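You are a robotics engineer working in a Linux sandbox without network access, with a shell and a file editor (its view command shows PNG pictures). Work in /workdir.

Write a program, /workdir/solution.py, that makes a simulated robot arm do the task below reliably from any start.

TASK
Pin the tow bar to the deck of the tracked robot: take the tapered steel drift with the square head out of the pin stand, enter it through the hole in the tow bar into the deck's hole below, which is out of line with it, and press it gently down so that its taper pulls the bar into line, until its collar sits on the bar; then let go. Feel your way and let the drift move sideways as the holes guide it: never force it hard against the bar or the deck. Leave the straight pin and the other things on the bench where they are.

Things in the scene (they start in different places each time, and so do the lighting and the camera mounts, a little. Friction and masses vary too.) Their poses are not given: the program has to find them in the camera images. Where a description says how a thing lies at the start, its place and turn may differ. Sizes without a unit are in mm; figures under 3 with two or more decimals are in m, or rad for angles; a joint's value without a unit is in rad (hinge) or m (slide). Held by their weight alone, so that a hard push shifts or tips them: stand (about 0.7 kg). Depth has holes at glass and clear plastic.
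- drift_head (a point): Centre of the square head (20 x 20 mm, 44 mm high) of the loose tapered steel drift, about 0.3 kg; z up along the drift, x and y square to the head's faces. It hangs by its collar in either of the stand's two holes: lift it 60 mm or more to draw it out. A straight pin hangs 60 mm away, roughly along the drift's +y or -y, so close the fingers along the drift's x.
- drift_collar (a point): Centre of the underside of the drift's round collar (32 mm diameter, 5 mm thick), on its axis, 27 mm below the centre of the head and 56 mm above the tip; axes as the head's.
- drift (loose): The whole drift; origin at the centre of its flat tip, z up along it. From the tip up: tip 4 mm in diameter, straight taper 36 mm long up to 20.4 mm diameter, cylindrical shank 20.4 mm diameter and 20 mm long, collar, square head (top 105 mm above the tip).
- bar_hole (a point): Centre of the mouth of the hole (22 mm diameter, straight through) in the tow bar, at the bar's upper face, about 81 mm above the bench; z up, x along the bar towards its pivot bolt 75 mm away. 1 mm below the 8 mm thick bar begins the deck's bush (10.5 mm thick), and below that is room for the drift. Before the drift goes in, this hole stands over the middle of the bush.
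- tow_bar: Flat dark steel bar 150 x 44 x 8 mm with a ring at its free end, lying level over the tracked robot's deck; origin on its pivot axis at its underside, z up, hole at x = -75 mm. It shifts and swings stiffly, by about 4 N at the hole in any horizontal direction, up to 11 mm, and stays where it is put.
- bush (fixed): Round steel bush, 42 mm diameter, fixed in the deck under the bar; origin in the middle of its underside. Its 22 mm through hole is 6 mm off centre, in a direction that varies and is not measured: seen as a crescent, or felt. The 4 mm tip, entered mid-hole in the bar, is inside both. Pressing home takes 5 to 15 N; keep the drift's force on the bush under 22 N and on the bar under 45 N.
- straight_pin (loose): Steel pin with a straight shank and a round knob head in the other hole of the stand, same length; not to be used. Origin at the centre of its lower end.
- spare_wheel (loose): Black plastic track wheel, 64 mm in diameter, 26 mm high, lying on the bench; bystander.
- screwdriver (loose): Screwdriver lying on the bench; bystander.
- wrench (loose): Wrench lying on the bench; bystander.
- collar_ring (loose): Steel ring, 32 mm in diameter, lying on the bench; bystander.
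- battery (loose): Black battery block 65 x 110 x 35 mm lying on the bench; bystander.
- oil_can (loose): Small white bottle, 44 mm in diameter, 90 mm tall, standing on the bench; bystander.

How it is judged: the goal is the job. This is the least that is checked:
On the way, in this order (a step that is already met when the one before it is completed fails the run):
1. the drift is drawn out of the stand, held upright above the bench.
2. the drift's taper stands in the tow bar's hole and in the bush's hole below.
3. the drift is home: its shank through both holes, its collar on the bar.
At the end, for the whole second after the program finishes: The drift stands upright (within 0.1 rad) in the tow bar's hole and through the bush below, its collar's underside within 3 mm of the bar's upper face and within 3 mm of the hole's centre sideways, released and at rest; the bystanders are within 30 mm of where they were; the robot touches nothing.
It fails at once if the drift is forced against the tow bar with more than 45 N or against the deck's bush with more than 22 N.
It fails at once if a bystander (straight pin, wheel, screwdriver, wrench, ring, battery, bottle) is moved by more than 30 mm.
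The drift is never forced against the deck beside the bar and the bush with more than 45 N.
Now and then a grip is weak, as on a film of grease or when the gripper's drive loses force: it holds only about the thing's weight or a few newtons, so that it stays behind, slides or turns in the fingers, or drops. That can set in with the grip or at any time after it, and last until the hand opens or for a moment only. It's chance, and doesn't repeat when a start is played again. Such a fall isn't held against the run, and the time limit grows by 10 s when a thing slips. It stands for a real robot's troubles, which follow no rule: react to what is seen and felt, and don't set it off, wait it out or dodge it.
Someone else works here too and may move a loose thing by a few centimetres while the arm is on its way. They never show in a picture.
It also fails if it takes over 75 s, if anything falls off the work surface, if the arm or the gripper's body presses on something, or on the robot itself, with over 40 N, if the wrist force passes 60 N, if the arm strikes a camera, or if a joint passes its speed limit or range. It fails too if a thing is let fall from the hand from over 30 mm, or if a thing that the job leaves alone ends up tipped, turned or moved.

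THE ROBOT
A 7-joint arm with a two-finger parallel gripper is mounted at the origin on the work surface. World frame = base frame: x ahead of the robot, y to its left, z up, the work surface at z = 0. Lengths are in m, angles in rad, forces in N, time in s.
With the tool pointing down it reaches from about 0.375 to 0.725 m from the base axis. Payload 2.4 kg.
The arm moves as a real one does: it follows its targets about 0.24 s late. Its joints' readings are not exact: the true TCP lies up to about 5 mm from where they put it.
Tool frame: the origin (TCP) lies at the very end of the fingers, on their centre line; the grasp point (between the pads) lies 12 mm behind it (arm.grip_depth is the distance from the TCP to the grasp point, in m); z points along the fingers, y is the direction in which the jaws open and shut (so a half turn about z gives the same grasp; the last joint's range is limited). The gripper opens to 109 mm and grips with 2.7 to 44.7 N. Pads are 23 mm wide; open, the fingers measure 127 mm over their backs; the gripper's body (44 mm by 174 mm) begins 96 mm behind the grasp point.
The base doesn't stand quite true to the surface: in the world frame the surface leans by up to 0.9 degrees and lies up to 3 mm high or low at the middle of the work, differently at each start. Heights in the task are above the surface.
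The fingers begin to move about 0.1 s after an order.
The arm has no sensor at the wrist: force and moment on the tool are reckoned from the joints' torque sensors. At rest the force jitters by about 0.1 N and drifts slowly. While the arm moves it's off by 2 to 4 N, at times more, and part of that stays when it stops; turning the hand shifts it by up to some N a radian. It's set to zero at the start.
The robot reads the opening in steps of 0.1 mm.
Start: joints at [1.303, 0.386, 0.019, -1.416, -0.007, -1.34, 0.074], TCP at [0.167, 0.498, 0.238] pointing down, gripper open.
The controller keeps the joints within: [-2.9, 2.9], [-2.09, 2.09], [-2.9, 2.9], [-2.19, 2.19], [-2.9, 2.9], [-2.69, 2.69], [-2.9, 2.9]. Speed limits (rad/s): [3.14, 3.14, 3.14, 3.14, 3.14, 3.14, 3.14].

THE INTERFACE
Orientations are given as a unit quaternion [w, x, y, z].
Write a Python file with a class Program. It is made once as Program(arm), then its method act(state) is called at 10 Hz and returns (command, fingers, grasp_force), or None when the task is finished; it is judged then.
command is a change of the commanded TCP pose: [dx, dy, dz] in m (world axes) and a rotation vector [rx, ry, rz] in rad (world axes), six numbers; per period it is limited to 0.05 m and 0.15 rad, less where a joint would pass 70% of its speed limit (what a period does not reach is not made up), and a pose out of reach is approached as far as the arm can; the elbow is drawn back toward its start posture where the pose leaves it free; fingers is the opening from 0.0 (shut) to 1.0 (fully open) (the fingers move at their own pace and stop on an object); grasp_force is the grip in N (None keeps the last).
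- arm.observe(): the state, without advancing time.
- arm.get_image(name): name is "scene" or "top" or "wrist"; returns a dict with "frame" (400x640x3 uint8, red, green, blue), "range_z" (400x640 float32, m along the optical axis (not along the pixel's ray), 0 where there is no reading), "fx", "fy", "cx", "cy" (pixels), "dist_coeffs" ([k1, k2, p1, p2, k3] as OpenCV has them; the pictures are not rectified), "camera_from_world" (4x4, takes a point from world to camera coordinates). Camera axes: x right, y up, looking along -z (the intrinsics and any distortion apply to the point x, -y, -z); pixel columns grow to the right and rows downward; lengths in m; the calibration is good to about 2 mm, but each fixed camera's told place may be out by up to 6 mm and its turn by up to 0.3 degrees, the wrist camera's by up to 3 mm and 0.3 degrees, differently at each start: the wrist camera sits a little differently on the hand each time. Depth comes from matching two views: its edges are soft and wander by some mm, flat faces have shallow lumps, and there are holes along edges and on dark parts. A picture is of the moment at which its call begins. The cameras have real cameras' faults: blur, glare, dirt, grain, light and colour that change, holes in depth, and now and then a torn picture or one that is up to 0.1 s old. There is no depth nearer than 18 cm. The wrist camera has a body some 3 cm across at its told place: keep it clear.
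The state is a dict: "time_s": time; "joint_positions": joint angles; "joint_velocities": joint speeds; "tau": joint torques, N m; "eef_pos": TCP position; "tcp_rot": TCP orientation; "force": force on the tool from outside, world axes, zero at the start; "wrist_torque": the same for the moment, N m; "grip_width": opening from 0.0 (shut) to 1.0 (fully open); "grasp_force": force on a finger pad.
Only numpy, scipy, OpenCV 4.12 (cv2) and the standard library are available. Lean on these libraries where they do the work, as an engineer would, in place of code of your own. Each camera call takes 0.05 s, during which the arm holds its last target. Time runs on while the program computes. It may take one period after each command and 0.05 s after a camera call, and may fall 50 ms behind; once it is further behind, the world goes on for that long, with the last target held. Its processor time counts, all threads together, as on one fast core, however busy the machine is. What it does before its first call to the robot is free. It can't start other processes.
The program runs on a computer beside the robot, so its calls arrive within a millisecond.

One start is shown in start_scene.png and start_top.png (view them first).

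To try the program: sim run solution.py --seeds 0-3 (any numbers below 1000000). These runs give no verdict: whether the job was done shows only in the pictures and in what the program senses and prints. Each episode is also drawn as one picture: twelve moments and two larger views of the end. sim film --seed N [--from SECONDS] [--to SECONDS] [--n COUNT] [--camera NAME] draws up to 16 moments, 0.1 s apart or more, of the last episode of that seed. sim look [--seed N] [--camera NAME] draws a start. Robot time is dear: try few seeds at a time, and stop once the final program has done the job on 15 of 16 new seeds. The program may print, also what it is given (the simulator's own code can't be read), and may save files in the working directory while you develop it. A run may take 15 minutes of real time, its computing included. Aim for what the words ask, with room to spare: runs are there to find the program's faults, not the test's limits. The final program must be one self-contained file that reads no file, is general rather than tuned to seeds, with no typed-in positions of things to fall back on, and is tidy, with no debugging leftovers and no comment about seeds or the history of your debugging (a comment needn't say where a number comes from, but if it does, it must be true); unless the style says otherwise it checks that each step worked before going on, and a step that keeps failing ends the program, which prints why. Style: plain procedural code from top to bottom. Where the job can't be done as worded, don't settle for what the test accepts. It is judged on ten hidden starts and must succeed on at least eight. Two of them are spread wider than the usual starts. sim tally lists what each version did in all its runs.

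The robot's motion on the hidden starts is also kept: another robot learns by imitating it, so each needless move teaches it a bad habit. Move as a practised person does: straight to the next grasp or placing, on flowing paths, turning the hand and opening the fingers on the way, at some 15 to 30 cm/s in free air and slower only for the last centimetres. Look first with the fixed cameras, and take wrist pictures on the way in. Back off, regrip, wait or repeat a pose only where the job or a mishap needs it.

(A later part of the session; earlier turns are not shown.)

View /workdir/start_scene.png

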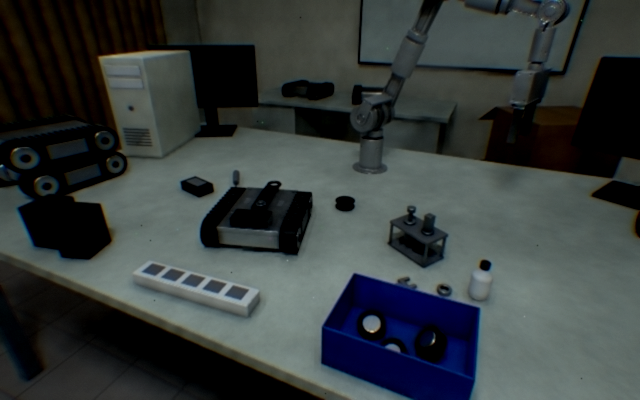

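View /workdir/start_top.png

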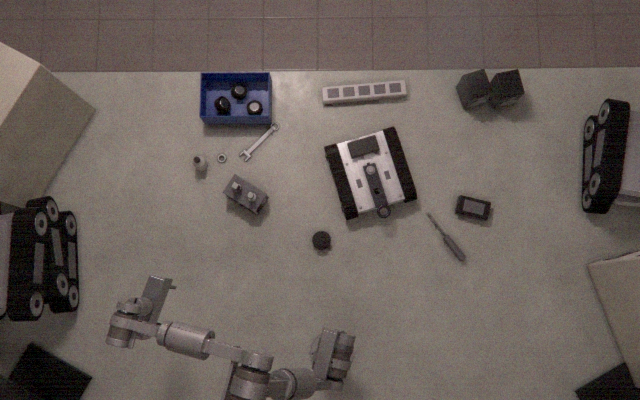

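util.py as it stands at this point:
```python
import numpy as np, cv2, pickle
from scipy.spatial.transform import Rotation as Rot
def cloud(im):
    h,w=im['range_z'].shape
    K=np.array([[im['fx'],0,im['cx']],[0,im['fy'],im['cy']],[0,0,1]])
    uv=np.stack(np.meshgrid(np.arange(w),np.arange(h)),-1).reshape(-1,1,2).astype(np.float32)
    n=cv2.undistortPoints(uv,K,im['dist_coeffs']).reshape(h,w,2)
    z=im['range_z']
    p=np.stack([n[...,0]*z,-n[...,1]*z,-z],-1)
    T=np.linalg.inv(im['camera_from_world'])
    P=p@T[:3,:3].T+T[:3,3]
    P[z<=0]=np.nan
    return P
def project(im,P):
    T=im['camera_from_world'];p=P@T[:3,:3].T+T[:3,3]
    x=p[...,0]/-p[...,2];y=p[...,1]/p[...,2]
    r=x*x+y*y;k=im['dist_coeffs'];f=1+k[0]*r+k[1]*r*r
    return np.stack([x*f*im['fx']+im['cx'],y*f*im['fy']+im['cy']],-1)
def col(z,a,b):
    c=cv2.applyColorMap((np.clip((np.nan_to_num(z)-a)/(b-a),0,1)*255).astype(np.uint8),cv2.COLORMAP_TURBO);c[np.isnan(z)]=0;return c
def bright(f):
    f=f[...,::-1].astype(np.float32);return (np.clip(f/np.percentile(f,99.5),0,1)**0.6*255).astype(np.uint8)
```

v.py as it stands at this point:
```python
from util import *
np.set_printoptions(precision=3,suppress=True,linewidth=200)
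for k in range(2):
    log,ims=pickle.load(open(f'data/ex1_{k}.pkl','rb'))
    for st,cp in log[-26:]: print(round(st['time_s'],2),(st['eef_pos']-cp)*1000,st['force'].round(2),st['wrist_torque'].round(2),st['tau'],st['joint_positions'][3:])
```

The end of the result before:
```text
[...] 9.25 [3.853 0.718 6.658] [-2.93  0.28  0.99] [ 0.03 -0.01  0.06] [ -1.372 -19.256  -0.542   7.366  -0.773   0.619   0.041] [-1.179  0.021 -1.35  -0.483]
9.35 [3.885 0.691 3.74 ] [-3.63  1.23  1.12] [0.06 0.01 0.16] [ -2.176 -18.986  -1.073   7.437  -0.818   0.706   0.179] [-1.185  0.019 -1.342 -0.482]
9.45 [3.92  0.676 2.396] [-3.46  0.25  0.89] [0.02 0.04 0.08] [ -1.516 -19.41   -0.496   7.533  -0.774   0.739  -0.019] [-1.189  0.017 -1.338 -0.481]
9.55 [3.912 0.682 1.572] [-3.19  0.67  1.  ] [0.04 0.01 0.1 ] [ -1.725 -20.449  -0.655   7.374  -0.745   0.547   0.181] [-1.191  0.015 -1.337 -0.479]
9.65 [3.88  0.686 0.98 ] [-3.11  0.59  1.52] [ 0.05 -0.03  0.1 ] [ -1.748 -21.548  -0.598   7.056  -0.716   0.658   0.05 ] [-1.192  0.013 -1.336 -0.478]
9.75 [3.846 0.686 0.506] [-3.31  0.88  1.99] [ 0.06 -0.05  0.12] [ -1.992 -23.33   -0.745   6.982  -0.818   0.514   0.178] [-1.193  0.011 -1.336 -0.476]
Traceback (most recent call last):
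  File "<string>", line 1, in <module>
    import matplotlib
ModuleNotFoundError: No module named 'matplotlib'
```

```bash
cd /workdir; cat > v.py <<'E'
from util import *
np.set_printoptions(precision=4,suppress=True,linewidth=200)
out=[]
for k,(u,v),(u2,v2) in ((0,(296,234),(318,136)),(1,(315,220),(372,131))):
    log,ims=pickle.load(open(f'data/ex1_{k}.pkl','rb'))
    st,im=ims[14];P=cloud(im);z=np.nanmedian(P[180:195,(300 if k==0 else 330):(315 if k==0 else 345),2]);print('bar z',z, 'bolt',np.nanmedian(P[v2-3:v2+3,u2-3:u2+3,2]))
    def back(u,v,z):
        T=np.linalg.inv(im['camera_from_world']);d=T[:3,:3]@[(u-im['cx'])/im['fx'],-(v-im['cy'])/im['fy'],-1];return T[:3,3]+d*(z-T[2,3])/d[2]
    h=back(u,v,z);b=back(u2,v2,z+.006);a=(b-h);a[2]=0;print(np.linalg.norm(a));a/=np.linalg.norm(a);n=np.array([-a[1],a[0],0])
    X,Y=np.meshgrid(np.arange(.22,-.1,-.0005),np.arange(.15,-.15,-.0005),indexing='ij')
    G=h+X[...,None]*a+Y[...,None]*n
    o=cv2.remap(bright(im['frame']),project(im,G).astype(np.float32),None,cv2.INTER_CUBIC)
    o[::40,::4]=(0,0,255);o[::4,20::40]=(0,0,255);out.append(o)
st,im=pickle.load(open(f'data/ex1_2.pkl','rb'))[1][5];P=cloud(im)
print('pin',np.nanmedian(P[185:195,285:295,2]),'plate',np.nanmedian(P[220:230,270:320,2]),'drift',np.nanmedian(P[280:295,284:288,2]))
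G=np.stack([*np.meshgrid(np.arange(.08,-.08,-.00025)+st['eef_pos'][0],np.arange(.075,-.075,-.00025)+st['eef_pos'][1],indexing='ij'),np.full((640,600),np.nanmedian(P[185:195,285:295,2]))],-1)
o=cv2.remap(bright(im['frame']),project(im,G).astype(np.float32),None,cv2.INTER_CUBIC);o[::40,::4]=(0,0,255);o[::4,20::40]=(0,0,255);out.append(o)
cv2.imwrite('pics/v.png',np.hstack(out))
E
python3 v.py
```

View /workdir/pics/v.png

```text
bar z 0.0761268036219247 bolt 0.08548022614775652
0.07474305949098507
bar z 0.07673022162810911 bolt 0.08514309170718845
0.07630238946090187
pin 0.12177718441322875 plate 0.07767507664993314 drift 0.12704058767037946
```

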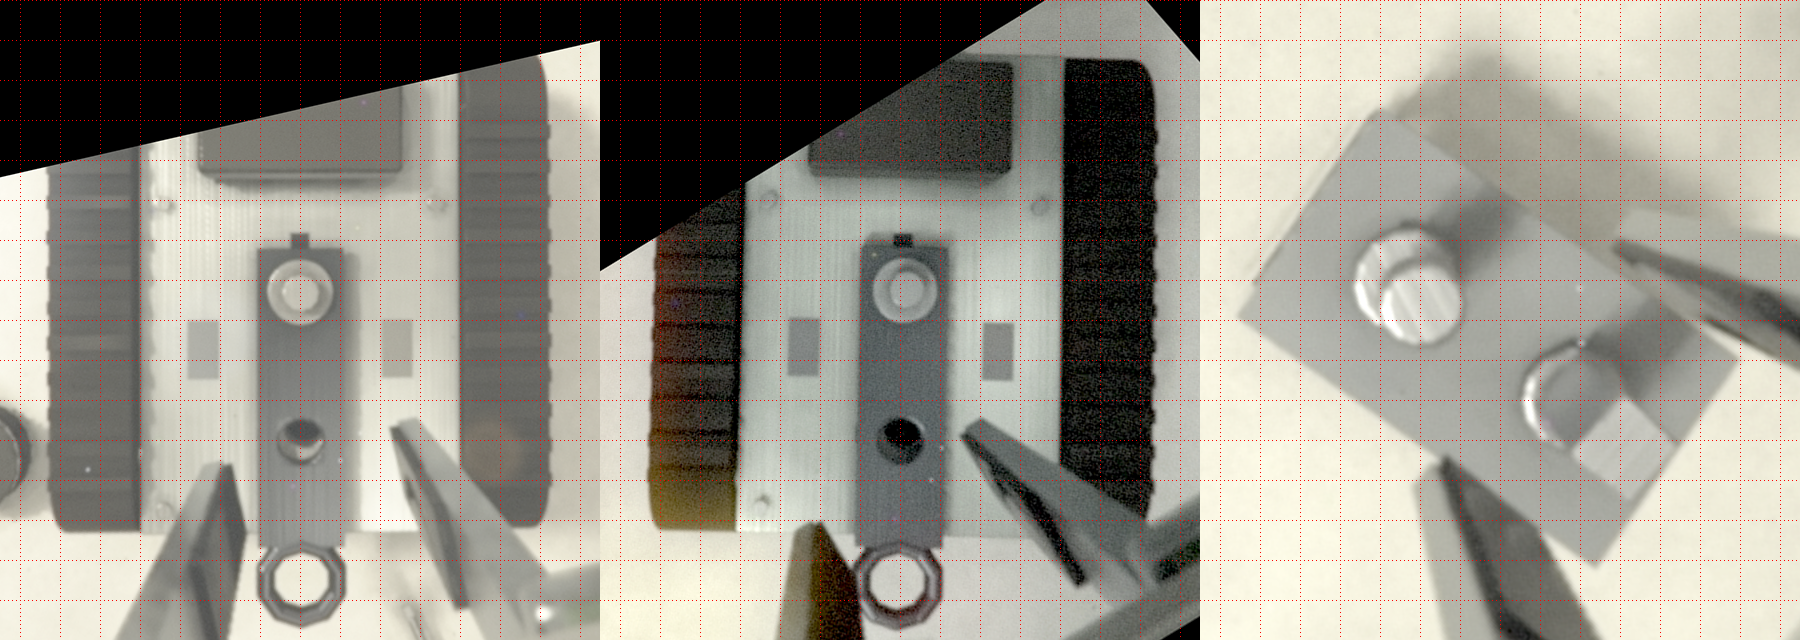

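```bash
cd /workdir; cat > v.py <<'E'
from util import *
from scipy.optimize import least_squares, minimize
from scipy import ndimage as ndi
np.set_printoptions(precision=4,suppress=True,linewidth=200)
D=[]
for k in range(3):
    log,ims=pickle.load(open(f'data/ex1_{k}.pkl','rb'))
    t=np.array([s['time_s'] for s,_ in log]);p=np.array([s['eef_pos'] for s,_ in log]);c=np.array([c for _,c in log])
    D.append((t,p,c))
def res(x):
    o=[]
    for t,p,c in D:
        st=np.diff(c,axis=0,prepend=c[:1]);age=t[:,None]-(t-.1)[None]
        a=np.maximum(age-x[0],0);w=(x[1]*np.exp(-a/x[1])-x[2]*np.exp(-a/x[2]))/(x[1]-x[2])*(age>.01)
        e=p+w@st-c;o.append((e-e.mean(0)).ravel())
    return np.concatenate(o)*1000
r=least_squares(res,[.05,.14,.07]);print(r.x,r.fun.std(),np.abs(r.fun).max())
# pads
S=[]
for k in range(8):
    d=pickle.load(open(f'data/start{k}.pkl','rb'));g=cv2.GaussianBlur(np.log(d['wrist']['frame'].mean(2)+8),(0,0),1.0)
    S.append((d['st'],d['wrist'],np.gradient(g)))
def sc(k,sh,g):
    hw,hh,L=g;st,im,(gy,gx)=S[k];R=Rot.from_quat(st['tcp_rot'],scalar_first=True);tot=0
    for s in(1,-1):
        y=54.5*s
        pts=np.array([[hw,y+2.5*s,0],[hw,y,0],[-hw,y,0],[-hh,y,-L],[-hh,y+3*s,-L]])
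        uv=project(im,R.apply((pts-sh)/1000)+st['eef_pos'])
        for a,b,w in zip(uv[:-1],uv[1:],(.5,1,1,.5)):
            q=a+np.linspace(.15,.85,20)[:,None]*(b-a);n=(b-a)[::-1]*[1,-1];n/=np.linalg.norm(n)
            tot+=w*abs((ndi.map_coordinates(gx,q.T[::-1],order=1)*n[0]+ndi.map_coordinates(gy,q.T[::-1],order=1)*n[1]).mean())
    return tot
g=np.array([10.7,11.3,45.]);sh=np.zeros((8,3))
import itertools
for k in range(8):
    sh[k]=max((np.array(c,float) for c in itertools.product(range(-4,5),range(-4,5),(-2,0,2))),key=lambda c:sc(k,c,g))
for it in range(4):
    for k in range(8): sh[k]=minimize(lambda x:-sc(k,x,g),sh[k],method='Powell').x if 0 else minimize(lambda x:-sc(k,x,g),sh[k],method='Nelder-Mead',options=dict(initial_simplex=sh[k]+np.r_[np.zeros((1,3)),np.eye(3)*.5])).x
    g=minimize(lambda x:-sum(sc(k,sh[k],x) for k in range(8)),g,method='Nelder-Mead').x
print(g,sh,sh.mean(0),[round(sc(k,sh[k],g),2) for k in range(8)])
o=[]
for k in (0,3):
    st,im,_=S[k];R=Rot.from_quat(st['tcp_rot'],scalar_first=True);b=cv2.resize(bright(im['frame']),None,fx=4,fy=4,interpolation=cv2.INTER_NEAREST);hw,hh,L=g
    for s in(1,-1):
        y=54.5*s;pts=np.array([[hw,y+2.5*s,0],[hw,y,0],[-hw,y,0],[-hh,y,-L],[-hh,y+3*s,-L]])
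        cv2.polylines(b,[np.round(project(im,R.apply((pts-sh[k])/1000)+st['eef_pos'])*4+1.5).astype(np.int32)],False,(0,0,255))
    o+=[b[880:1480,360:800],b[880:1480,1600:2040]]
cv2.imwrite('pics/v.png',np.hstack(o))
E
python3 v.py
```

View /workdir/pics/v.png

```text
[0.1315 0.1056 0.0395] 1.019064570103594 6.4985429931671215
[10.5197 11.3243 45.9482] [[ 1.6748 -0.8502  2.2971]
 [ 1.046   2.0714  1.4853]
 [-0.6262  0.0352 -0.8772]
 [-0.3239 -0.2115  2.8379]
 [ 1.968  -0.5326  1.3398]
 [-2.146  -0.7752 -0.0146]
 [ 0.2003  0.6421  2.2644]
 [ 0.0294 -0.9041  3.6314]] [ 0.2278 -0.0656  1.6205] [np.float64(1.44), np.float64(1.42), np.float64(1.52), np.float64(2.34), np.float64(1.9), np.float64(2.07), np.float64(1.74), np.float64(1.46)]
```

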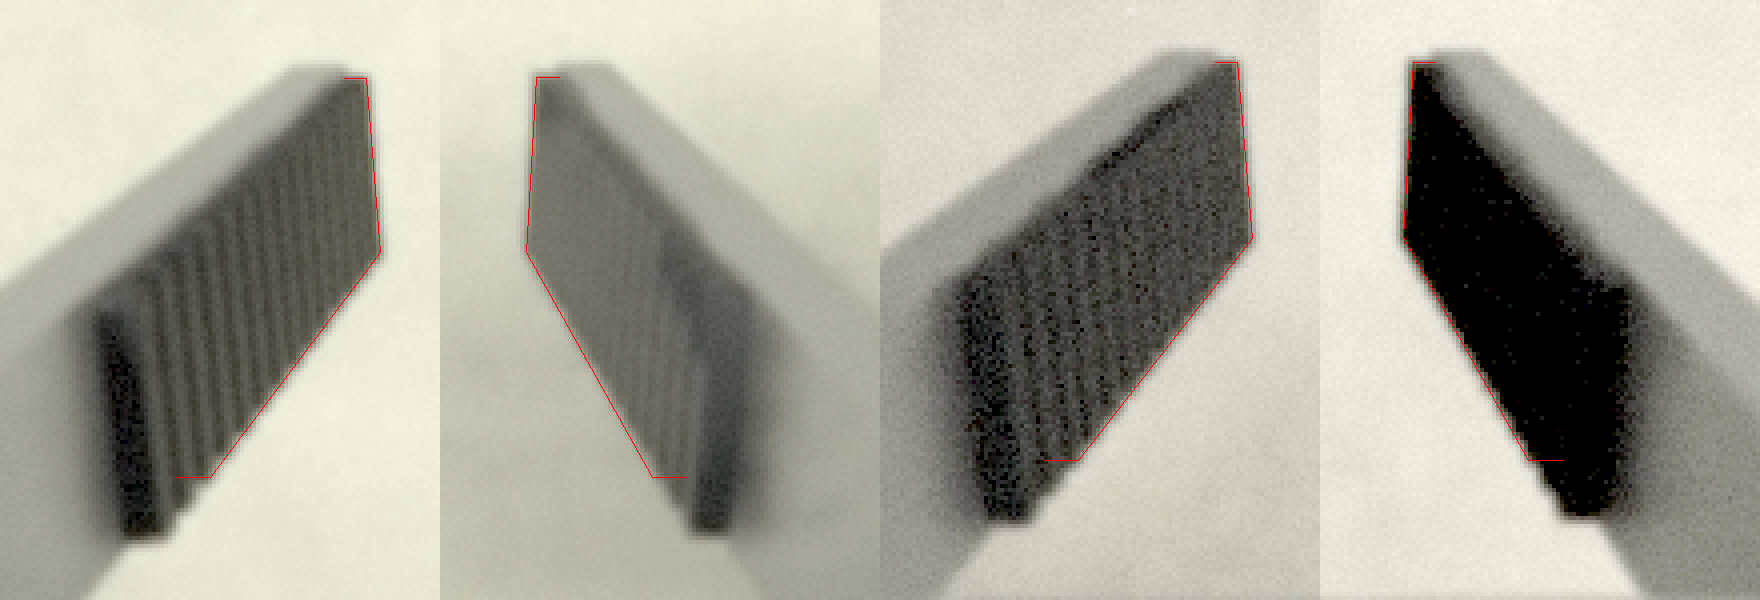

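```bash
cd /workdir; sed -i 's/g=np.array(\[10.7,11.3,45.\])/g=np.array([10.6,11.0,54.5])/; s/np.log(d\[.wrist.\]\[.frame.\].mean(2)+8)/d["wrist"]["frame"].mean(2)\/d["wrist"]["frame"].mean()/' v.py; python3 v.py
```

View /workdir/pics/v.png

```text
[0.1315 0.1056 0.0395] 1.019064570103594 6.4985429931671215
[11.0658 10.6505 56.2032] [[ 1.9755 -0.9101  1.7539]
 [ 1.6331  2.08    1.1496]
 [-0.2267  0.0081 -1.2363]
 [ 0.248  -0.1364  2.1385]
 [ 2.3736 -0.4022  0.5635]
 [-1.6388 -0.7727 -0.5261]
 [ 0.6123  0.6556  1.5596]
 [ 0.5093 -0.8765  3.2237]] [ 0.6858 -0.0443  1.0783] [np.float64(0.97), np.float64(1.31), np.float64(1.23), np.float64(1.35), np.float64(1.15), np.float64(1.3), np.float64(1.23), np.float64(1.22)]
```

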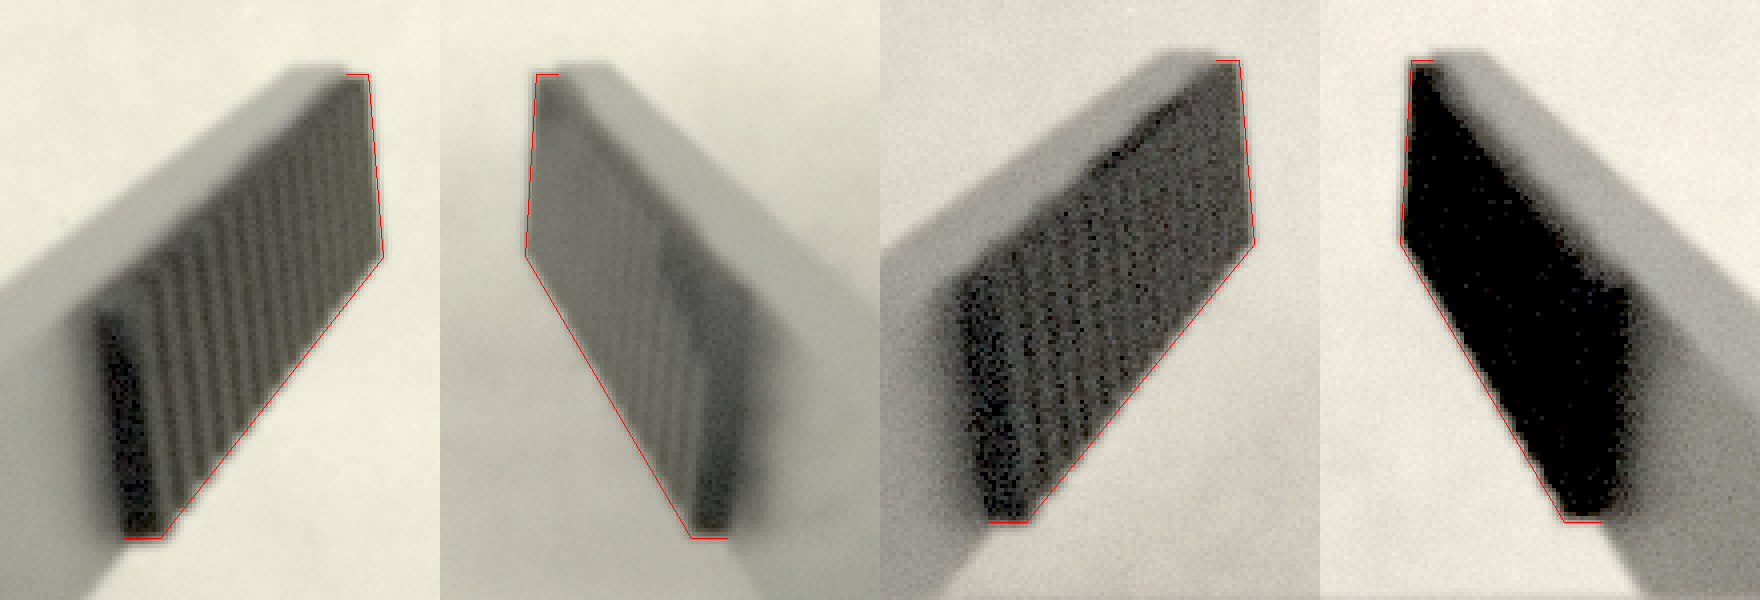

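```bash
cd /workdir; cat > solution.py <<'E'
"""Pin the tow bar to the tracked robot's deck with the tapered drift."""
from types import SimpleNamespace

import cv2
import numpy as np
from scipy import ndimage
from scipy.spatial.transform import Rotation

cv2.setNumThreads(1)
MM = 0.001
UP = np.array([0.0, 0.0, 1.0])

# The parts.
HEAD_WIDTH, HEAD_HEIGHT = 20 * MM, 44 * MM
COLLAR_RADIUS, COLLAR_THICKNESS = 16 * MM, 5 * MM
SHANK_LENGTH = 56 * MM
DRIFT_LENGTH = 105 * MM
KNOB_RADIUS = 10.5 * MM
HEAD_RISE, KNOB_RISE = 49 * MM, 44 * MM
PLATE_HEIGHT = 76 * MM
BAR_HEIGHT = 81 * MM
HOLE_RADIUS, BUSH_OFFSET = 11 * MM, 6 * MM

# The hand.
FULL_OPENING = 109 * MM
GRIP_FORCE = 40.0
COLLAR_GAP = 4 * MM


class GiveUp(Exception):
    """A step keeps failing; the message says which."""


# ---------------------------------------------------------------- geometry

def unit(v):
    return v / max(np.linalg.norm(v), 1e-9)


def wrap(angle, period=2 * np.pi):
    return (angle + period / 2) % period - period / 2


def turn(yaw):
    return Rotation.from_rotvec(UP * yaw).as_matrix()


def pointing_down(yaw, up=UP):
    """Tool orientation with the fingers along -up and the tool's x at the given yaw."""
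    return Rotation.from_rotvec(np.cross(UP, up)) * Rotation.from_euler("xz", [np.pi, yaw])


def grid(half, step):
    """Level square of points about the origin; rows run along x, columns along y."""
    ticks = np.arange(-round(half / step), round(half / step) + 1) * step
    x, y = np.meshgrid(ticks, ticks, indexing="ij")
    return np.stack([x, y, np.zeros_like(x)], -1)


def polyline(corners):
    """Outline (edges x samples x 3) through the corners."""
    corners = np.asarray(corners, float)
    share = np.linspace(0.15, 0.85, 6)[:, None]
    return np.array([a + share * (b - a) for a, b in zip(corners[:-1], corners[1:])])


def arc(centre, radius, edges, start=0.0, end=2 * np.pi):
    """Outline (edges x samples x 3) of a level arc."""
    angle = np.linspace(start, end, edges * 6).reshape(edges, 6)
    return np.stack([np.cos(angle), np.sin(angle), 0 * angle], -1) * radius + centre


# ---------------------------------------------------------------- pictures

def take_picture(arm, camera, mount_error=np.zeros(3)):
    image = arm.get_image(camera)
    pose = np.linalg.inv(image["camera_from_world"])
    grey = image["frame"].astype(np.float32) @ np.float32([1, 1, 1])
    shade = cv2.GaussianBlur(np.sqrt(grey / max(grey.mean(), 1.0)), (0, 0), 0.9)
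    slope = cv2.merge([cv2.Sobel(shade, -1, 1, 0, scale=0.125), cv2.Sobel(shade, -1, 0, 1, scale=0.125)])
    return SimpleNamespace(axes=pose[:3, :3], origin=pose[:3, 3] + pose[:3, :3] @ mount_error,
                           lens=image, depth=image["range_z"], shade=shade, slope=slope)


def project(view, points):
    local = (points - view.origin) @ view.axes
    x, y = local[..., 0] / -local[..., 2], local[..., 1] / local[..., 2]
    r2, lens = x * x + y * y, view.lens
    k1, k2, _, _, k3 = lens["dist_coeffs"]
    gain = 1 + r2 * (k1 + r2 * (k2 + r2 * k3))
    return np.stack([x * gain * lens["fx"] + lens["cx"], y * gain * lens["fy"] + lens["cy"]], -1).astype(np.float32)


def shade_at(view, points):
    return cv2.remap(view.shade, project(view, points), None, cv2.INTER_LINEAR, borderMode=cv2.BORDER_REPLICATE)


def surface_at(view, points):
    """What the depth picture shows on the rays through a 2-D array of points (NaN: no reading)."""
    depth = cv2.remap(view.depth, project(view, points), None, cv2.INTER_NEAREST)
    rays = points - view.origin
    return view.origin + rays * (np.where(depth > 0, depth, np.nan) / -(rays @ view.axes[:, 2]))[..., None]


def edge_scores(view, outline, places):
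    """How well the picture's edges follow the outline when it is put at each of the places."""
    pixels = project(view, outline + places[len(places) // 2])
    along = np.gradient(pixels, axis=1)
    across = along[..., ::-1] * np.float32([1, -1]) / (np.linalg.norm(along, axis=-1, keepdims=True) + 1e-9)
    pixels = project(view, outline.reshape(1, -1, 3) + places[:, None])
    slope = cv2.remap(view.slope, pixels, None, cv2.INTER_LINEAR).reshape(len(places), *across.shape)
    return np.sqrt(np.abs(np.einsum("pesk,esk->pe", slope, across)) / outline.shape[1]).mean(1)


def fit_outline(view, outline, place, reach, yaws=(0.0,), step=MM):
    """Slide and turn a level outline onto the picture's edges: score, place and yaw."""
    best = (-1.0, place, yaws[0])
    for places in (place + grid(reach, step).reshape(-1, 3), None):
        if places is None:
            places = best[1] + grid(step, step / 4).reshape(-1, 3)
        for yaw in yaws:
            scores = edge_scores(view, outline @ turn(yaw).T, places)
            if scores.max() > best[0]:
                best = (scores.max(), places[scores.argmax()], yaw)
    return best


def bench_plane(view, centre, half):
    """Height of the bench under the centre and its normal."""
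    points = surface_at(view, grid(half, half / 30) + [centre[0], centre[1], 0]).reshape(-1, 3)
    points = points[np.abs(points[:, 2]) < 0.035] - [centre[0], centre[1], 0]
    if len(points) < 200:
        return 0.0, UP
    terms = np.c_[points[:, :2], np.ones(len(points))]
    plane = np.array([0, 0, np.median(points[:, 2])])
    for _ in range(4):
        miss = np.abs(terms @ plane - points[:, 2])
        near = miss <= 2.5 * np.median(miss)
        plane = np.linalg.lstsq(terms[near], points[near, 2], rcond=None)[0]
    return plane[2], unit(np.array([-plane[0], -plane[1], 1.0]))


# ---------------------------------------------------------------- finding things

def measure_camera_mount(view, hand):
    """Error in the wrist camera's told place (camera axes), from the open fingers' pads."""
    pads = np.concatenate([
        polyline(np.array([[11, s * 57, -1], [11, s * 54.5, -1], [0, s * 54.5, -1], [-11, s * 54.5, -1],
                           [-10.8, s * 54.5, -29], [-10.6, s * 54.5, -57], [-10.6, s * 57.5, -57]]) * MM)
        for s in (1, -1)])
    pads = pads @ hand.axes.T + hand.tcp
    shift = np.zeros(3)
    for step, count in ((MM, 5), (MM / 4, 4)):
        shifts = shift + (np.indices((2 * count + 1,) * 3).reshape(3, -1).T - count) * step
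        shift = shifts[edge_scores(view, pads, shifts).argmax()]
    return -shift @ view.axes


def raised_blocks(view):
    """Things of about the deck's height within the arm's reach: centre, sides (long first), yaw."""
    step = 4 * MM
    centre = np.array([0.5, 0.0, 0.0])
    level, up = bench_plane(view, centre, 0.35)
    points = grid(0.7, step)[100:290] + centre + UP * (level + BAR_HEIGHT)
    height = ((surface_at(view, points) - centre - UP * level) @ up).astype(np.float32)
    seen = np.isfinite(height)
    weight = cv2.GaussianBlur(seen.astype(np.float32), (0, 0), 1.2)
    height = cv2.GaussianBlur(np.nan_to_num(height), (0, 0), 1.2) / np.maximum(weight, 1e-3)
    raised = ndimage.binary_fill_holes((height > 0.045) & (height < 0.16)).astype(np.uint8)
    raised = cv2.morphologyEx(raised, cv2.MORPH_OPEN, cv2.getStructuringElement(cv2.MORPH_ELLIPSE, (11, 11)))
    blocks = []
    for contour in cv2.findContours(raised, cv2.RETR_EXTERNAL, cv2.CHAIN_APPROX_NONE)[0]:
        middle, sides, yaw = cv2.minAreaRect(np.float32(points[contour[:, 0, 1], contour[:, 0, 0], :2]))
        if 0.3 < np.hypot(*middle) < 0.85:
            middle = np.array([*middle, 0.0])
            middle[2] = level - (middle - centre) @ up
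            blocks.append((middle, np.sort(sides)[::-1], np.radians(yaw + 90 * (sides[0] < sides[1]))))
    return blocks


def pick_block(blocks, sides, tolerance):
    block = min(blocks, key=lambda b: np.abs(b[1] - sides).sum(), default=None)
    return block if block and np.abs(block[1] - sides).max() < tolerance else None


def deck_pattern(step):
    """The tracked robot from above, about the bar's hole: 1 light, -1 dark, 0 not compared."""
    x, y = np.moveaxis(grid(0.2, step)[..., :2] / MM, -1, 0)
    y = np.abs(y)
    pattern = np.where((x > -45) & (x < 190) & (y < 125), np.where(y < 80, 1.0, -1.0), 0.0)
    pattern[(x > -53) & (x < 97) & (y < 22)] = -1
    pattern[np.hypot(x - 75, y) < 16] = 1
    pattern[(x > 130) & (x < 185) & (y < 50)] = -1
    compared = pattern != 0
    pattern[compared] -= pattern[compared].mean()
    return np.float32(pattern)


def find_bar_from_above(view, deck):
    """Rough place of the bar's hole and yaw of the bar, from the deck's light and dark parts."""
    centre, _, side_yaw = deck
    step = 4 * MM
    pattern = deck_pattern(step)[35:, 16:-16]
    patch = grid(0.228, step)[35:, 16:-16]
    best = (-np.inf,)
    for yaw in side_yaw + np.radians(np.add.outer([0, 90, 180, 270], np.arange(-9, 10, 3)).ravel()):
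        guess = centre + turn(yaw) @ [-0.07, 0, BAR_HEIGHT]
        match = cv2.matchTemplate(shade_at(view, patch @ turn(yaw).T + guess), pattern, cv2.TM_CCORR)
        if match.max() > best[0]:
            best = (match.max(), guess + turn(yaw) @ grid(0.028, step).reshape(-1, 3)[match.argmax()], yaw)
    return best[1:]


def find_heads(view, centre):
    """Heads standing above the stand's plate near the centre: top centre and rise over the plate."""
    points = grid(0.11, 1.5 * MM) + centre
    seen = surface_at(view, points)
    height = seen[..., 2] - centre[2]
    tops = ndimage.binary_closing(np.abs(height) < 0.02, iterations=2)
    labels, count = ndimage.label(ndimage.binary_opening(tops, iterations=2))
    heads = []
    for label in range(1, count + 1):
        blob = seen[(labels == label) & (np.abs(height) < 0.02)]
        if not 80 < len(blob) < 500:
            continue
        blob = blob[blob[:, 2] > np.percentile(blob[:, 2], 75) - 2.5 * MM]
        top = np.array([*blob[:, :2].mean(0), np.median(blob[:, 2])])
        near = np.linalg.norm(seen[..., :2] - top[:2], axis=-1)
        drop = top[2] - seen[..., 2][(near > 0.02) & (near < 0.04)]
        drop = drop[(drop > 0.036) & (drop < 0.058)]
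        if len(drop) > 80:
            heads.append((top, np.median(drop)))
    return heads


SQUARE = polyline(np.array([[1, 1, 0], [0, 1, 0], [-1, 1, 0], [-1, 0, 0], [-1, -1, 0], [0, -1, 0],
                            [1, -1, 0], [1, 0, 0], [1, 1, 0]]) * HEAD_WIDTH / 2)
KNOB = arc(0, KNOB_RADIUS, 8)


def find_drift(view, centre, yaw):
    """Centre of the top of the drift's head and the yaw of its faces, or None."""
    for top, rise in sorted(find_heads(view, centre), key=lambda head: -head[1]):
        if rise < (HEAD_RISE + KNOB_RISE) / 2:
            continue
        score, place, found = fit_outline(view, SQUARE, top, 5 * MM, yaw + np.radians(np.arange(-20, 21, 2.5)))
        if score > fit_outline(view, KNOB, top, 5 * MM)[0]:
            return place, found
    return None


BAR = np.concatenate([polyline(np.array([[x, s * 22, 0] for x in (0, 24, 48, 72, 96)]) * MM) for s in (1, -1)]
                     + [polyline(np.array([[97, -22, 0], [97, 0, 0], [97, 22, 0]]) * MM),
                        arc(np.array([75, 0, 2]) * MM, 16.5 * MM, 6), arc(0, HOLE_RADIUS, 6)])
HOLE = arc(0, HOLE_RADIUS, 12)


def find_hole(view, hole, yaw):
    """Centre of the mouth of the bar's hole and the bar's yaw, or None."""
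    face = surface_at(view, (grid(0.016, MM) * [1.2, 1, 0] + [0.035, 0, 0]) @ turn(yaw).T + hole)[..., 2]
    face = face[np.abs(face - hole[2]) < 0.025]
    if len(face) < 100:
        return None
    hole = np.array([*hole[:2], np.percentile(face, 60)])
    score, hole, yaw = fit_outline(view, BAR, hole, 16 * MM, yaw + np.radians([-6, -3, 0, 3, 6]), 2 * MM)
    s2, h2, _ = fit_outline(view, HOLE, hole, 2 * MM)
    return h2, yaw, score, s2, h2 - hole


def crescent_scores(view, hole):
    """For each of BUSH_DIRECTIONS, how well the dark opening in the hole fits a bush lying that way."""
    spots = grid(HOLE_RADIUS, 0.75 * MM)
    inside = np.linalg.norm(spots, axis=-1) < HOLE_RADIUS - MM
    shade = shade_at(view, spots + hole)[inside]
    spots = spots[inside]
    rays = spots + hole - view.origin
    rays /= -rays[:, 2:]
    clear = HOLE_RADIUS - np.linalg.norm((spots + rays * 8 * MM)[:, :2], axis=-1)
    for depth in (9 * MM, 19.5 * MM):
        off = (spots + rays * depth)[None, :, :2] - BUSH_OFFSET * BUSH_DIRECTIONS[:, None, :2]
        clear = np.minimum(clear, HOLE_RADIUS - np.linalg.norm(off, axis=-1))
    through = np.clip(clear / MM, -1, 1)
    through -= through.mean(1, keepdims=True)
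    return -(through @ unit(shade - shade.mean())) / np.linalg.norm(through, axis=1)


BUSH_DIRECTIONS = arc(0, 1.0, 6, 0, np.radians(350)).reshape(-1, 3)


# ---------------------------------------------------------------- moving

def read_state(hand, state):
    hand.time = state["time_s"]
    hand.tcp = np.array(state["eef_pos"])
    hand.attitude = Rotation.from_quat(np.roll(state["tcp_rot"], -1))
    hand.axes = hand.attitude.as_matrix()
    hand.force = np.array(state["force"])
    hand.width = state["grip_width"] * FULL_OPENING


def new_hand(arm):
    hand = SimpleNamespace(arm=arm, opening=FULL_OPENING, velocity=np.zeros(3), spin=np.zeros(3),
                           orders=[], period=0.1, mount_error=np.zeros(3))
    read_state(hand, arm.observe())
    hand.target, hand.target_attitude = hand.tcp.copy(), hand.attitude
    return hand


def wrist_picture(hand):
    hand.period = 0.15
    return take_picture(hand.arm, "wrist", hand.mount_error)


def order(hand, move=np.zeros(3), twist=np.zeros(3)):
    """Send one period's command and read the state that follows."""
    hand.target = hand.target + move
    hand.target_attitude = Rotation.from_rotvec(twist) * hand.target_attitude
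    hand.velocity, hand.spin = move / hand.period, twist / hand.period
    hand.period = 0.1
    read_state(hand, (yield np.r_[move, twist], hand.opening / FULL_OPENING, GRIP_FORCE))
    hand.orders = hand.orders[-9:] + [(hand.time - 0.1, np.r_[move, twist])]


def under_way(hand):
    """The part of the recent commands that the lagging arm has not yet carried out."""
    age = np.maximum(hand.time - np.array([time for time, _ in hand.orders]) - 0.13, 0)
    return (1.6 * np.exp(-age / 0.105) - 0.6 * np.exp(-age / 0.04)) @ np.array([step for _, step in hand.orders])


def ramp(gap, velocity, speed, acceleration, period):
    """One period's step toward closing the gap, within a speed and an acceleration."""
    distance, change = np.linalg.norm(gap), acceleration * period
    wanted = unit(gap) * min(speed, distance / period, np.sqrt(change ** 2 / 4 + 2 * acceleration * distance) - change / 2)
    return (velocity + unit(wanted - velocity) * min(np.linalg.norm(wanted - velocity), 1.5 * change)) * period


def glide(hand, goal, attitude, speed=0.28, rise_speed=0.2):
    """One period of smooth motion through free air."""
    gap, flat = goal - hand.target, 1 - UP
    move = (ramp(gap * flat, hand.velocity * flat, speed, 0.5, hand.period)
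            + ramp(gap * UP, hand.velocity * UP, rise_speed, 0.5, hand.period))
    twist = ramp((attitude * hand.target_attitude.inv()).as_rotvec(), hand.spin, 0.9, 2.0, hand.period)
    yield from order(hand, unit(move) * min(np.linalg.norm(move), 0.05), twist)
    # The controller's own target is not told: keep our copy in step with where the arm is heading.
    rest = under_way(hand)
    hand.target = hand.target + 0.25 * (hand.tcp + rest[:3] - hand.target)
    miss = (Rotation.from_rotvec(rest[3:]) * hand.attitude * hand.target_attitude.inv()).as_rotvec()
    hand.target_attitude = Rotation.from_rotvec(0.25 * miss) * hand.target_attitude


def sideways(v):
    return np.hypot(v[0], v[1])


# ---------------------------------------------------------------- the job

def job(arm):
    hand = new_hand(arm)
    hand.mount_error = measure_camera_mount(wrist_picture(hand), hand)
    top = take_picture(arm, "top")
    blocks = raised_blocks(top)
    stand, deck = pick_block(blocks, [0.125, 0.072], 0.035), pick_block(blocks, [0.262, 0.258], 0.06)
    hole, bar_yaw = find_bar_from_above(top, deck)
    print("mount", hand.mount_error * 1000, stand, hole, bar_yaw)

    head = stand[0] + UP * (PLATE_HEIGHT + HEAD_RISE)
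    yaw = np.arctan2(hand.axes[1, 0], hand.axes[0, 0])
    yaw += wrap(stand[2] - yaw, np.pi)
    stand_yaw, up, seen = yaw, UP, 0
    while True:
        if sideways(head - hand.tcp) < 0.15:
            view = wrist_picture(hand)
            found = find_drift(view, head, stand_yaw)
            print(round(hand.time, 2), hand.tcp, found)
            if found:
                head, yaw = found
                up = bench_plane(view, head, 0.2)[1]
                seen += 1
        off = sideways(head - hand.target)
        height = 0.01 + min(0.1, 1.5 * off) if seen else 0.09
        yield from glide(hand, head + up * height, pointing_down(yaw, up), rise_speed=0.12)
        if seen > 2 and sideways(head - hand.tcp) < 3 * MM and hand.tcp[2] - head[2] < 0.035:
            break
        if hand.time > 8:
            raise GiveUp("no drift")
    hand.opening = 0.045
    goal = head - up * (HEAD_HEIGHT - COLLAR_GAP)
    while np.linalg.norm(goal - hand.tcp) > 2 * MM:
        yield from glide(hand, goal, pointing_down(yaw, up), rise_speed=0.12)
    hand.opening = 0
    for _ in range(7):
        yield from glide(hand, goal, pointing_down(yaw, up))
    print("width", hand.width, goal - hand.tcp)
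    reach = DRIFT_LENGTH - (head - hand.tcp) @ up
    while (hand.target - goal) @ up < 0.085:
        wrist_picture(hand)
        yield from glide(hand, goal + up * 0.125, pointing_down(yaw, up))
    yaw += np.arctan2(hole[1], hole[0]) - np.arctan2(head[1], head[0])
    seen, votes = 0, 0
    while True:
        view = wrist_picture(hand)
        if sideways(hole - hand.tcp) < 0.08:
            found = find_hole(view, hole, bar_yaw)
            print(round(hand.time, 2), hand.tcp, found)
            if found:
                hole, bar_yaw = found[:2]
                up = bench_plane(view, hole, 0.25)[1]
                c = crescent_scores(view, hole)
                print("   cres", c.argmax() * 10, c.max(), up)
                votes = votes + c
                seen += 1
        aim = hole + (BUSH_DIRECTIONS[votes.argmax()] * 3 * MM if seen else 0)
        yield from glide(hand, aim + up * (reach + (0.02 if seen > 2 else 0.062)), pointing_down(yaw, up), rise_speed=0.1)
        if seen > 3 and (hand.tcp - hole) @ up < reach + 0.035 and sideways(aim + up * (reach + .03) - hand.tcp) < 2 * MM:
            break
        if hand.time > 16:
            raise GiveUp("no hole")
    forces = []
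    while (hand.tcp - hole) @ up > reach + 0.004:
        yield from glide(hand, aim + up * (reach + (hand.target - hole) @ up - reach - 0.003), pointing_down(yaw, up), rise_speed=0.02)
        forces.append(hand.force)
    base = np.mean(forces[-5:], 0)
    while True:
        f = hand.force - base
        depth = reach - (hand.tcp - hole) @ up
        print(round(hand.time, 2), "d %.1f" % (depth * 1000), "F", f.round(1), "xy", ((hand.tcp - up * reach - hole)[:2] * 1000).round(1), "lead", ((hand.target - hand.tcp) * 1000).round(1))
        if f[2] > 16 or depth > 0.064 or hand.time > 30:
            break
        side = f * (1 - UP)
        side = unit(side) * max(np.linalg.norm(side) - 1, 0)
        yield from order(hand, side * 0.06 * MM - up * 1.2 * MM * np.clip(1.1 - f[2] / 16, 0.2, 1))
    for _ in range(5):
        yield from order(hand)
        print(hand.force - base, (hand.target - hand.tcp) * 1000)
    wrist_picture(hand)
    hand.opening = 0.06
    for _ in range(5):
        yield from order(hand)
    goal = hand.tcp + up * 0.09
    while np.linalg.norm(goal - hand.tcp) > 4 * MM:
        wrist_picture(hand)
        yield from glide(hand, goal, pointing_down(yaw, up))


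class Program:
    def __init__(self, arm):
        self.steps = job(arm)
        self.started = False

    def act(self, state):
        try:
            command = self.steps.send(state if self.started else None)
        except StopIteration:
            return None
        except GiveUp as reason:
            print("Stopped:", reason)
            return None
        self.started = True
        return command
E
cat > devtail.py <<'E'

import pickle, os
np.set_printoptions(precision=4,suppress=True,linewidth=200)
_P=Program
class _Arm:
    def __init__(s,a): s.a=a;s.ims=[];s.grip_depth=a.grip_depth
    def observe(s): return s.a.observe()
    def get_image(s,n):
        st=s.a.observe();im=s.a.get_image(n);s.ims.append((n,st,im));return im
class Program:
    def __init__(s,arm): s.arm=_Arm(arm);s.p=_P(s.arm);s.log=[]
    def act(s,st):
        try: c=s.p.act(st)
        except Exception:
            import traceback;print(traceback.format_exc());c=None
        s.log.append((st,c))
        if c is None:
            k=len([f for f in os.listdir('data') if f.startswith('run')]);print('saved run',k,'t',st['time_s'])
            pickle.dump((s.log,s.arm.ims),open(f'data/run{k}.pkl','wb'))
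        return c
E
cat > off.py <<'E'
from util import *
import solution as S,time
np.set_printoptions(precision=4,suppress=True,linewidth=200)
class A:
    def __init__(s,im,st=None): s.im=im;s.st=st
    def get_image(s,n): return s.im
    def observe(s): return s.st
def view(im,m=np.zeros(3)): return S.take_picture(A(im),'x',m)
E
cat > v.py <<'E'
from off import *
o=[]
for k in range(8):
    d=pickle.load(open(f'data/start{k}.pkl','rb'));t=time.process_time()
    h=S.new_hand(A(None,d['st']));v=view(d['wrist']);m=S.measure_camera_mount(v,h);t1=time.process_time()
    top=view(d['top']);b=S.raised_blocks(top);st=S.pick_block(b,[.125,.072],.035);dk=S.pick_block(b,[.262,.258],.06);t2=time.process_time();hole,y=S.find_bar_from_above(top,dk)
    print(k,h.axes.T@v.axes@m*1000,st[:2],dk[1],hole,round(y,2),len(b),t1-t,t2-t1,time.process_time()-t2)
for k in range(3):
    log,ims=pickle.load(open(f'data/ex1_{k}.pkl','rb'))
    for i in range(15):
        st,im=ims[i];t=time.process_time();v=view(im)
        if i<9:
            c=np.array([*ims[2][0]['eef_pos'][:2],.125]);R=Rot.from_quat(ims[2][0]['tcp_rot'],scalar_first=True).as_matrix()
            print(k,i,S.find_heads(v,c),S.find_drift(v,c,np.arctan2(R[1,0],R[0,0])),round(time.process_time()-t,3))
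        else:
            top=view(pickle.load(open(f'data/start{k}.pkl','rb'))['top']);hole,y=S.find_bar_from_above(top,S.pick_block(S.raised_blocks(top),[.262,.258],.06));t=time.process_time()
            f=S.find_hole(v,hole,y);c=S.crescent_scores(v,f[0]);print(k,i,f,c.argmax()*10,c.max(),round(time.process_time()-t,3))
E
OMP_NUM_THREADS=1 python3 v.py
```

```text
0 [ 1.8215 -0.8656  0.9978] (array([0.4345, 0.3356, 0.0004]), array([0.1274, 0.0743])) [0.2669 0.2631] [ 0.5104 -0.1301  0.0751] 5.96 2 0.04220330400000005 0.02934217699999997 0.15105913199999998
1 [1.1812 1.9856 0.9872] (array([0.546 , 0.328 , 0.0063]), array([0.128, 0.084])) [0.2667 0.2553] [ 0.6037 -0.0245  0.0845] 6.21 2 0.03150107199999996 0.030423752000000026 0.15808806399999997
2 [-0.5582 -0.0884 -1.9983] (array([0.4346, 0.2078, 0.0036]), array([0.1203, 0.0698])) [0.2689 0.2592] [ 0.5655 -0.1175  0.0819] 6.09 2 0.02586185800000007 0.025496501999999976 0.14740436599999995
3 [-0.0723 -0.2309  1.7511] (array([ 0.46 ,  0.228, -0.001]), array([0.1252, 0.0716])) [0.2619 0.2604] [ 0.5978 -0.1615  0.0847] 6.12 2 0.030575569000000025 0.029639254999999975 0.13503913
4 [ 2.2125 -0.4795 -0.007 ] (array([0.4612, 0.2384, 0.0113]), array([0.1176, 0.0696])) [0.2665 0.2654] [ 0.5232 -0.2091  0.0888] 0.28 2 0.017780257999999938 0.02099351599999988 0.12450257600000003
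5 [-1.8194 -0.7211 -0.9911] (array([0.53  , 0.19  , 0.0034]), array([0.1177, 0.0737])) [0.2605 0.259 ] [ 0.5816 -0.2073  0.0812] 6.63 2 0.01901709499999993 0.025621595999999913 0.12464770000000014
6 [0.4768 0.634  0.7471] (array([ 0.4205,  0.275 , -0.0009]), array([0.1344, 0.0833])) [0.2652 0.2648] [ 0.4762 -0.0698  0.0772] 6.07 2 0.016190847000000064 0.01774114499999979 0.1229783160000002
7 [ 0.2598 -0.8612  2.5007] (array([0.4346, 0.3382, 0.0043]), array([0.1164, 0.0721])) [0.2639 0.2631] [ 0.4875 -0.1636  0.0852] 6.62 2 0.02436355400000023 0.03194588999999981 0.13231158500000006
0 0 [] None 0.028
0 1 [(array([0.4389, 0.2561, 0.1174]), np.float64(0.04413943233229395))] None 0.017
0 2 [(array([0.4382, 0.256 , 0.1175]), np.float64(0.044246881713946695)), (array([0.4665, 0.2035, 0.1216]), np.float64(0.04872895276079353))] (array([0.468 , 0.203 , 0.1216]), np.float64(1.9580326852900933)) 0.042
0 3 [(array([0.4383, 0.2554, 0.1175]), np.float64(0.044225560176687606)), (array([0.4675, 0.2038, 0.1216]), np.float64(0.04872912891225312))] (array([0.468 , 0.203 , 0.1216]), np.float64(1.9580326852900933)) 0.044
0 4 [(array([0.4385, 0.2559, 0.1174]), np.float64(0.04402855571061909)), (array([0.4671, 0.204 , 0.1218]), np.float64(0.04872016991453959))] (array([0.4679, 0.2033, 0.1218]), np.float64(1.9580326852900933)) 0.034
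0 5 [(array([0.4388, 0.2557, 0.1174]), np.float64(0.044102004249334775)), (array([0.4675, 0.2042, 0.1219]), np.float64(0.04881574821404022))] (array([0.469 , 0.2025, 0.1219]), np.float64(2.0452991478898097)) 0.048
0 6 [(array([0.4386, 0.2556, 0.1175]), np.float64(0.04414448868027537)), (array([0.4669, 0.2047, 0.1218]), np.float64(0.04871574041123966))] (array([0.4689, 0.2027, 0.1218]), np.float64(2.0452991478898097)) 0.036
0 7 [(array([0.4382, 0.2553, 0.1173]), np.float64(0.04402339572455774)), (array([0.4669, 0.2041, 0.1216]), np.float64(0.04871757211740885))] (array([0.4679, 0.2031, 0.1216]), np.float64(1.9580326852900933)) 0.036
0 8 [(array([0.4376, 0.2558, 0.1173]), np.float64(0.0441020358285924)), (array([0.4671, 0.2032, 0.1215]), np.float64(0.048579648769479566))] (array([0.4679, 0.203 , 0.1215]), np.float64(1.9580326852900933)) 0.039
0 9 (array([ 0.5131, -0.1441,  0.0676]), np.float64(5.856714280223405), np.float32(0.09929647), np.float32(0.07914472), array([-0.0018,  0.003 ,  0.    ])) 50 0.7262683949987797 0.024
0 10 (array([ 0.5129, -0.1471,  0.0679]), np.float64(5.856714280223405), np.float32(0.09714951), np.float32(0.06503803), array([0.   , 0.001, 0.   ])) 70 0.023044651944655718 0.028
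0 11 (array([ 0.5271, -0.1341,  0.0679]), np.float64(5.909074157783234), np.float32(0.103894405), np.float32(0.11683005), array([-0.0012,  0.0005,  0.    ])) 100 -0.02257314826647991 0.023
0 12 (array([ 0.5254, -0.1344,  0.068 ]), np.float64(5.909074157783234), np.float32(0.10171793), np.float32(0.116829336), array([-0.003 ,  0.0003,  0.    ])) 100 -0.017984434243403874 0.02
0 13 (array([ 0.5279, -0.1346,  0.068 ]), np.float64(5.909074157783234), np.float32(0.09693284), np.float32(0.11032319), array([ 0.0005, -0.0005,  0.    ])) 150 -0.19968280655963974 0.03
0 14 (array([ 0.5291, -0.1341,  0.068 ]), np.float64(5.909074157783234), np.float32(0.10006251), np.float32(0.11328989), array([0.0012, 0.0005, 0.    ])) 150 -0.20843984457535158 0.022
1 0 [(array([0.5456, 0.2859, 0.119 ]), np.float64(0.0491652317835824)), (array([0.5491, 0.3466, 0.1135]), np.float64(0.04386856384686741))] (array([0.5451, 0.2849, 0.119 ]), np.float64(1.482284831817451)) 0.048
1 1 [(array([0.5485, 0.3467, 0.1142]), np.float64(0.04417716117497092))] None 0.017
1 2 [(array([0.5486, 0.3454, 0.1144]), np.float64(0.044211167703824245))] None 0.015
1 3 [(array([0.5487, 0.3451, 0.1144]), np.float64(0.04419668445075994))] None 0.016
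1 4 [(array([0.5492, 0.3468, 0.1146]), np.float64(0.044203471062415234))] None 0.016
1 5 [(array([0.5501, 0.3455, 0.1146]), np.float64(0.044262537583732164))] None 0.016
1 6 [(array([0.55  , 0.3455, 0.1146]), np.float64(0.04427035622451167))] None 0.011
1 7 [(array([0.5491, 0.3449, 0.1144]), np.float64(0.04415649454456061))] None 0.016
1 8 [(array([0.5489, 0.3455, 0.1143]), np.float64(0.04418319887517319))] None 0.015
1 9 (array([ 0.6052, -0.032 ,  0.0767]), np.float64(6.214328744563369), np.float32(0.28031537), np.float32(0.31105348), array([ 0.    , -0.0005,  0.    ])) 300 0.6942493988329208 0.028
1 10 (array([ 0.6045, -0.0307,  0.0768]), np.float64(6.214328744563369), np.float32(0.275941), np.float32(0.32672608), array([-0.0002,  0.0008,  0.    ])) 290 0.9095637608506963 0.02
1 11 (array([ 0.6042, -0.0307,  0.0767]), np.float64(6.214328744563369), np.float32(0.2724227), np.float32(0.33539665), array([0.    , 0.0008, 0.    ])) 310 0.9499317907139234 0.048
1 12 (array([ 0.6042, -0.031 ,  0.0768]), np.float64(6.214328744563369), np.float32(0.2759838), np.float32(0.34039107), array([0.    , 0.0005, 0.    ])) 300 0.9369022800594591 0.047
1 13 (array([ 0.6047, -0.0307,  0.077 ]), np.float64(6.214328744563369), np.float32(0.27557114), np.float32(0.3365607), array([0.    , 0.0008, 0.    ])) 300 0.9284087224554776 0.053
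1 14 (array([ 0.605 , -0.0307,  0.0769]), np.float64(6.214328744563369), np.float32(0.269222), np.float32(0.32855567), array([-0.0002,  0.0008,  0.    ])) 300 0.922120393795271 0.033
2 0 [(array([0.4074, 0.3059, 0.1259]), np.float64(0.04901080209432984)), (array([0.4414, 0.3542, 0.1211]), np.float64(0.044464229009541056))] (array([0.4066, 0.3057, 0.1259]), np.float64(0.8537706913088137)) 0.072
2 1 [(array([0.4409, 0.3556, 0.1214]), np.float64(0.04424698363747859))] None 0.024
2 2 [(array([0.4387, 0.3556, 0.1213]), np.float64(0.04402555450992676))] None 0.023
2 3 [(array([0.4403, 0.3558, 0.1214]), np.float64(0.04413531319063041))] None 0.034
2 4 [(array([0.4406, 0.3553, 0.1214]), np.float64(0.04391504910661723))] None 0.022
2 5 [(array([0.404 , 0.3111, 0.1268]), np.float64(0.04907859205956594)), (array([0.4414, 0.3554, 0.1217]), np.float64(0.044213300843639974))] (array([0.4067, 0.3051, 0.1268]), np.float64(0.8974039226086719)) 0.079
2 6 [(array([0.4054, 0.3118, 0.1267]), np.float64(0.048872802142720634)), (array([0.4408, 0.3557, 0.1216]), np.float64(0.04412721242484188))] (array([0.4059, 0.3058, 0.1267]), np.float64(0.8537706913088137)) 0.066
2 7 [(array([0.4407, 0.3554, 0.1215]), np.float64(0.04411453181461644))] None 0.023
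2 8 [(array([0.4063, 0.3121, 0.1265]), np.float64(0.04909194529836894)), (array([0.4399, 0.3552, 0.1211]), np.float64(0.043840320674104816))] (array([0.406 , 0.3061, 0.1265]), np.float64(0.8537706913088137)) 0.077
2 9 (array([ 0.561 , -0.0985,  0.0698]), np.float64(6.196720189751875), np.float32(0.11837175), np.float32(0.1581082), array([-0.0005,  0.001 ,  0.    ])) 260 0.7559220453943347 0.054
2 10 (array([ 0.5795, -0.1042,  0.0706]), np.float64(6.196720189751875), np.float32(0.104309276), np.float32(0.072662525), array([0.001 , 0.0018, 0.    ])) 110 0.11220703508851732 0.042
2 11 (array([ 0.5795, -0.103 ,  0.0708]), np.float64(6.196720189751875), np.float32(0.103973866), np.float32(0.07040758), array([0.0005, 0.002 , 0.    ])) 110 0.051414314745384146 0.027
2 12 (array([ 0.5785, -0.1075,  0.0708]), np.float64(6.196720189751875), np.float32(0.09868454), np.float32(0.07231458), array([ 0.   , -0.002,  0.   ])) 110 0.16330111392114643 0.034
2 13 (array([ 0.5555, -0.1145,  0.0709]), np.float64(6.196720189751875), np.float32(0.091284364), np.float32(0.13541272), array([ 0.001, -0.001,  0.   ])) 250 0.32444347823678316 0.032
2 14 (array([ 0.554 , -0.1142,  0.0711]), np.float64(6.196720189751875), np.float32(0.08937545), np.float32(0.13424404), array([ 0.    , -0.0008,  0.    ])) 240 0.36863265373372306 0.04
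```

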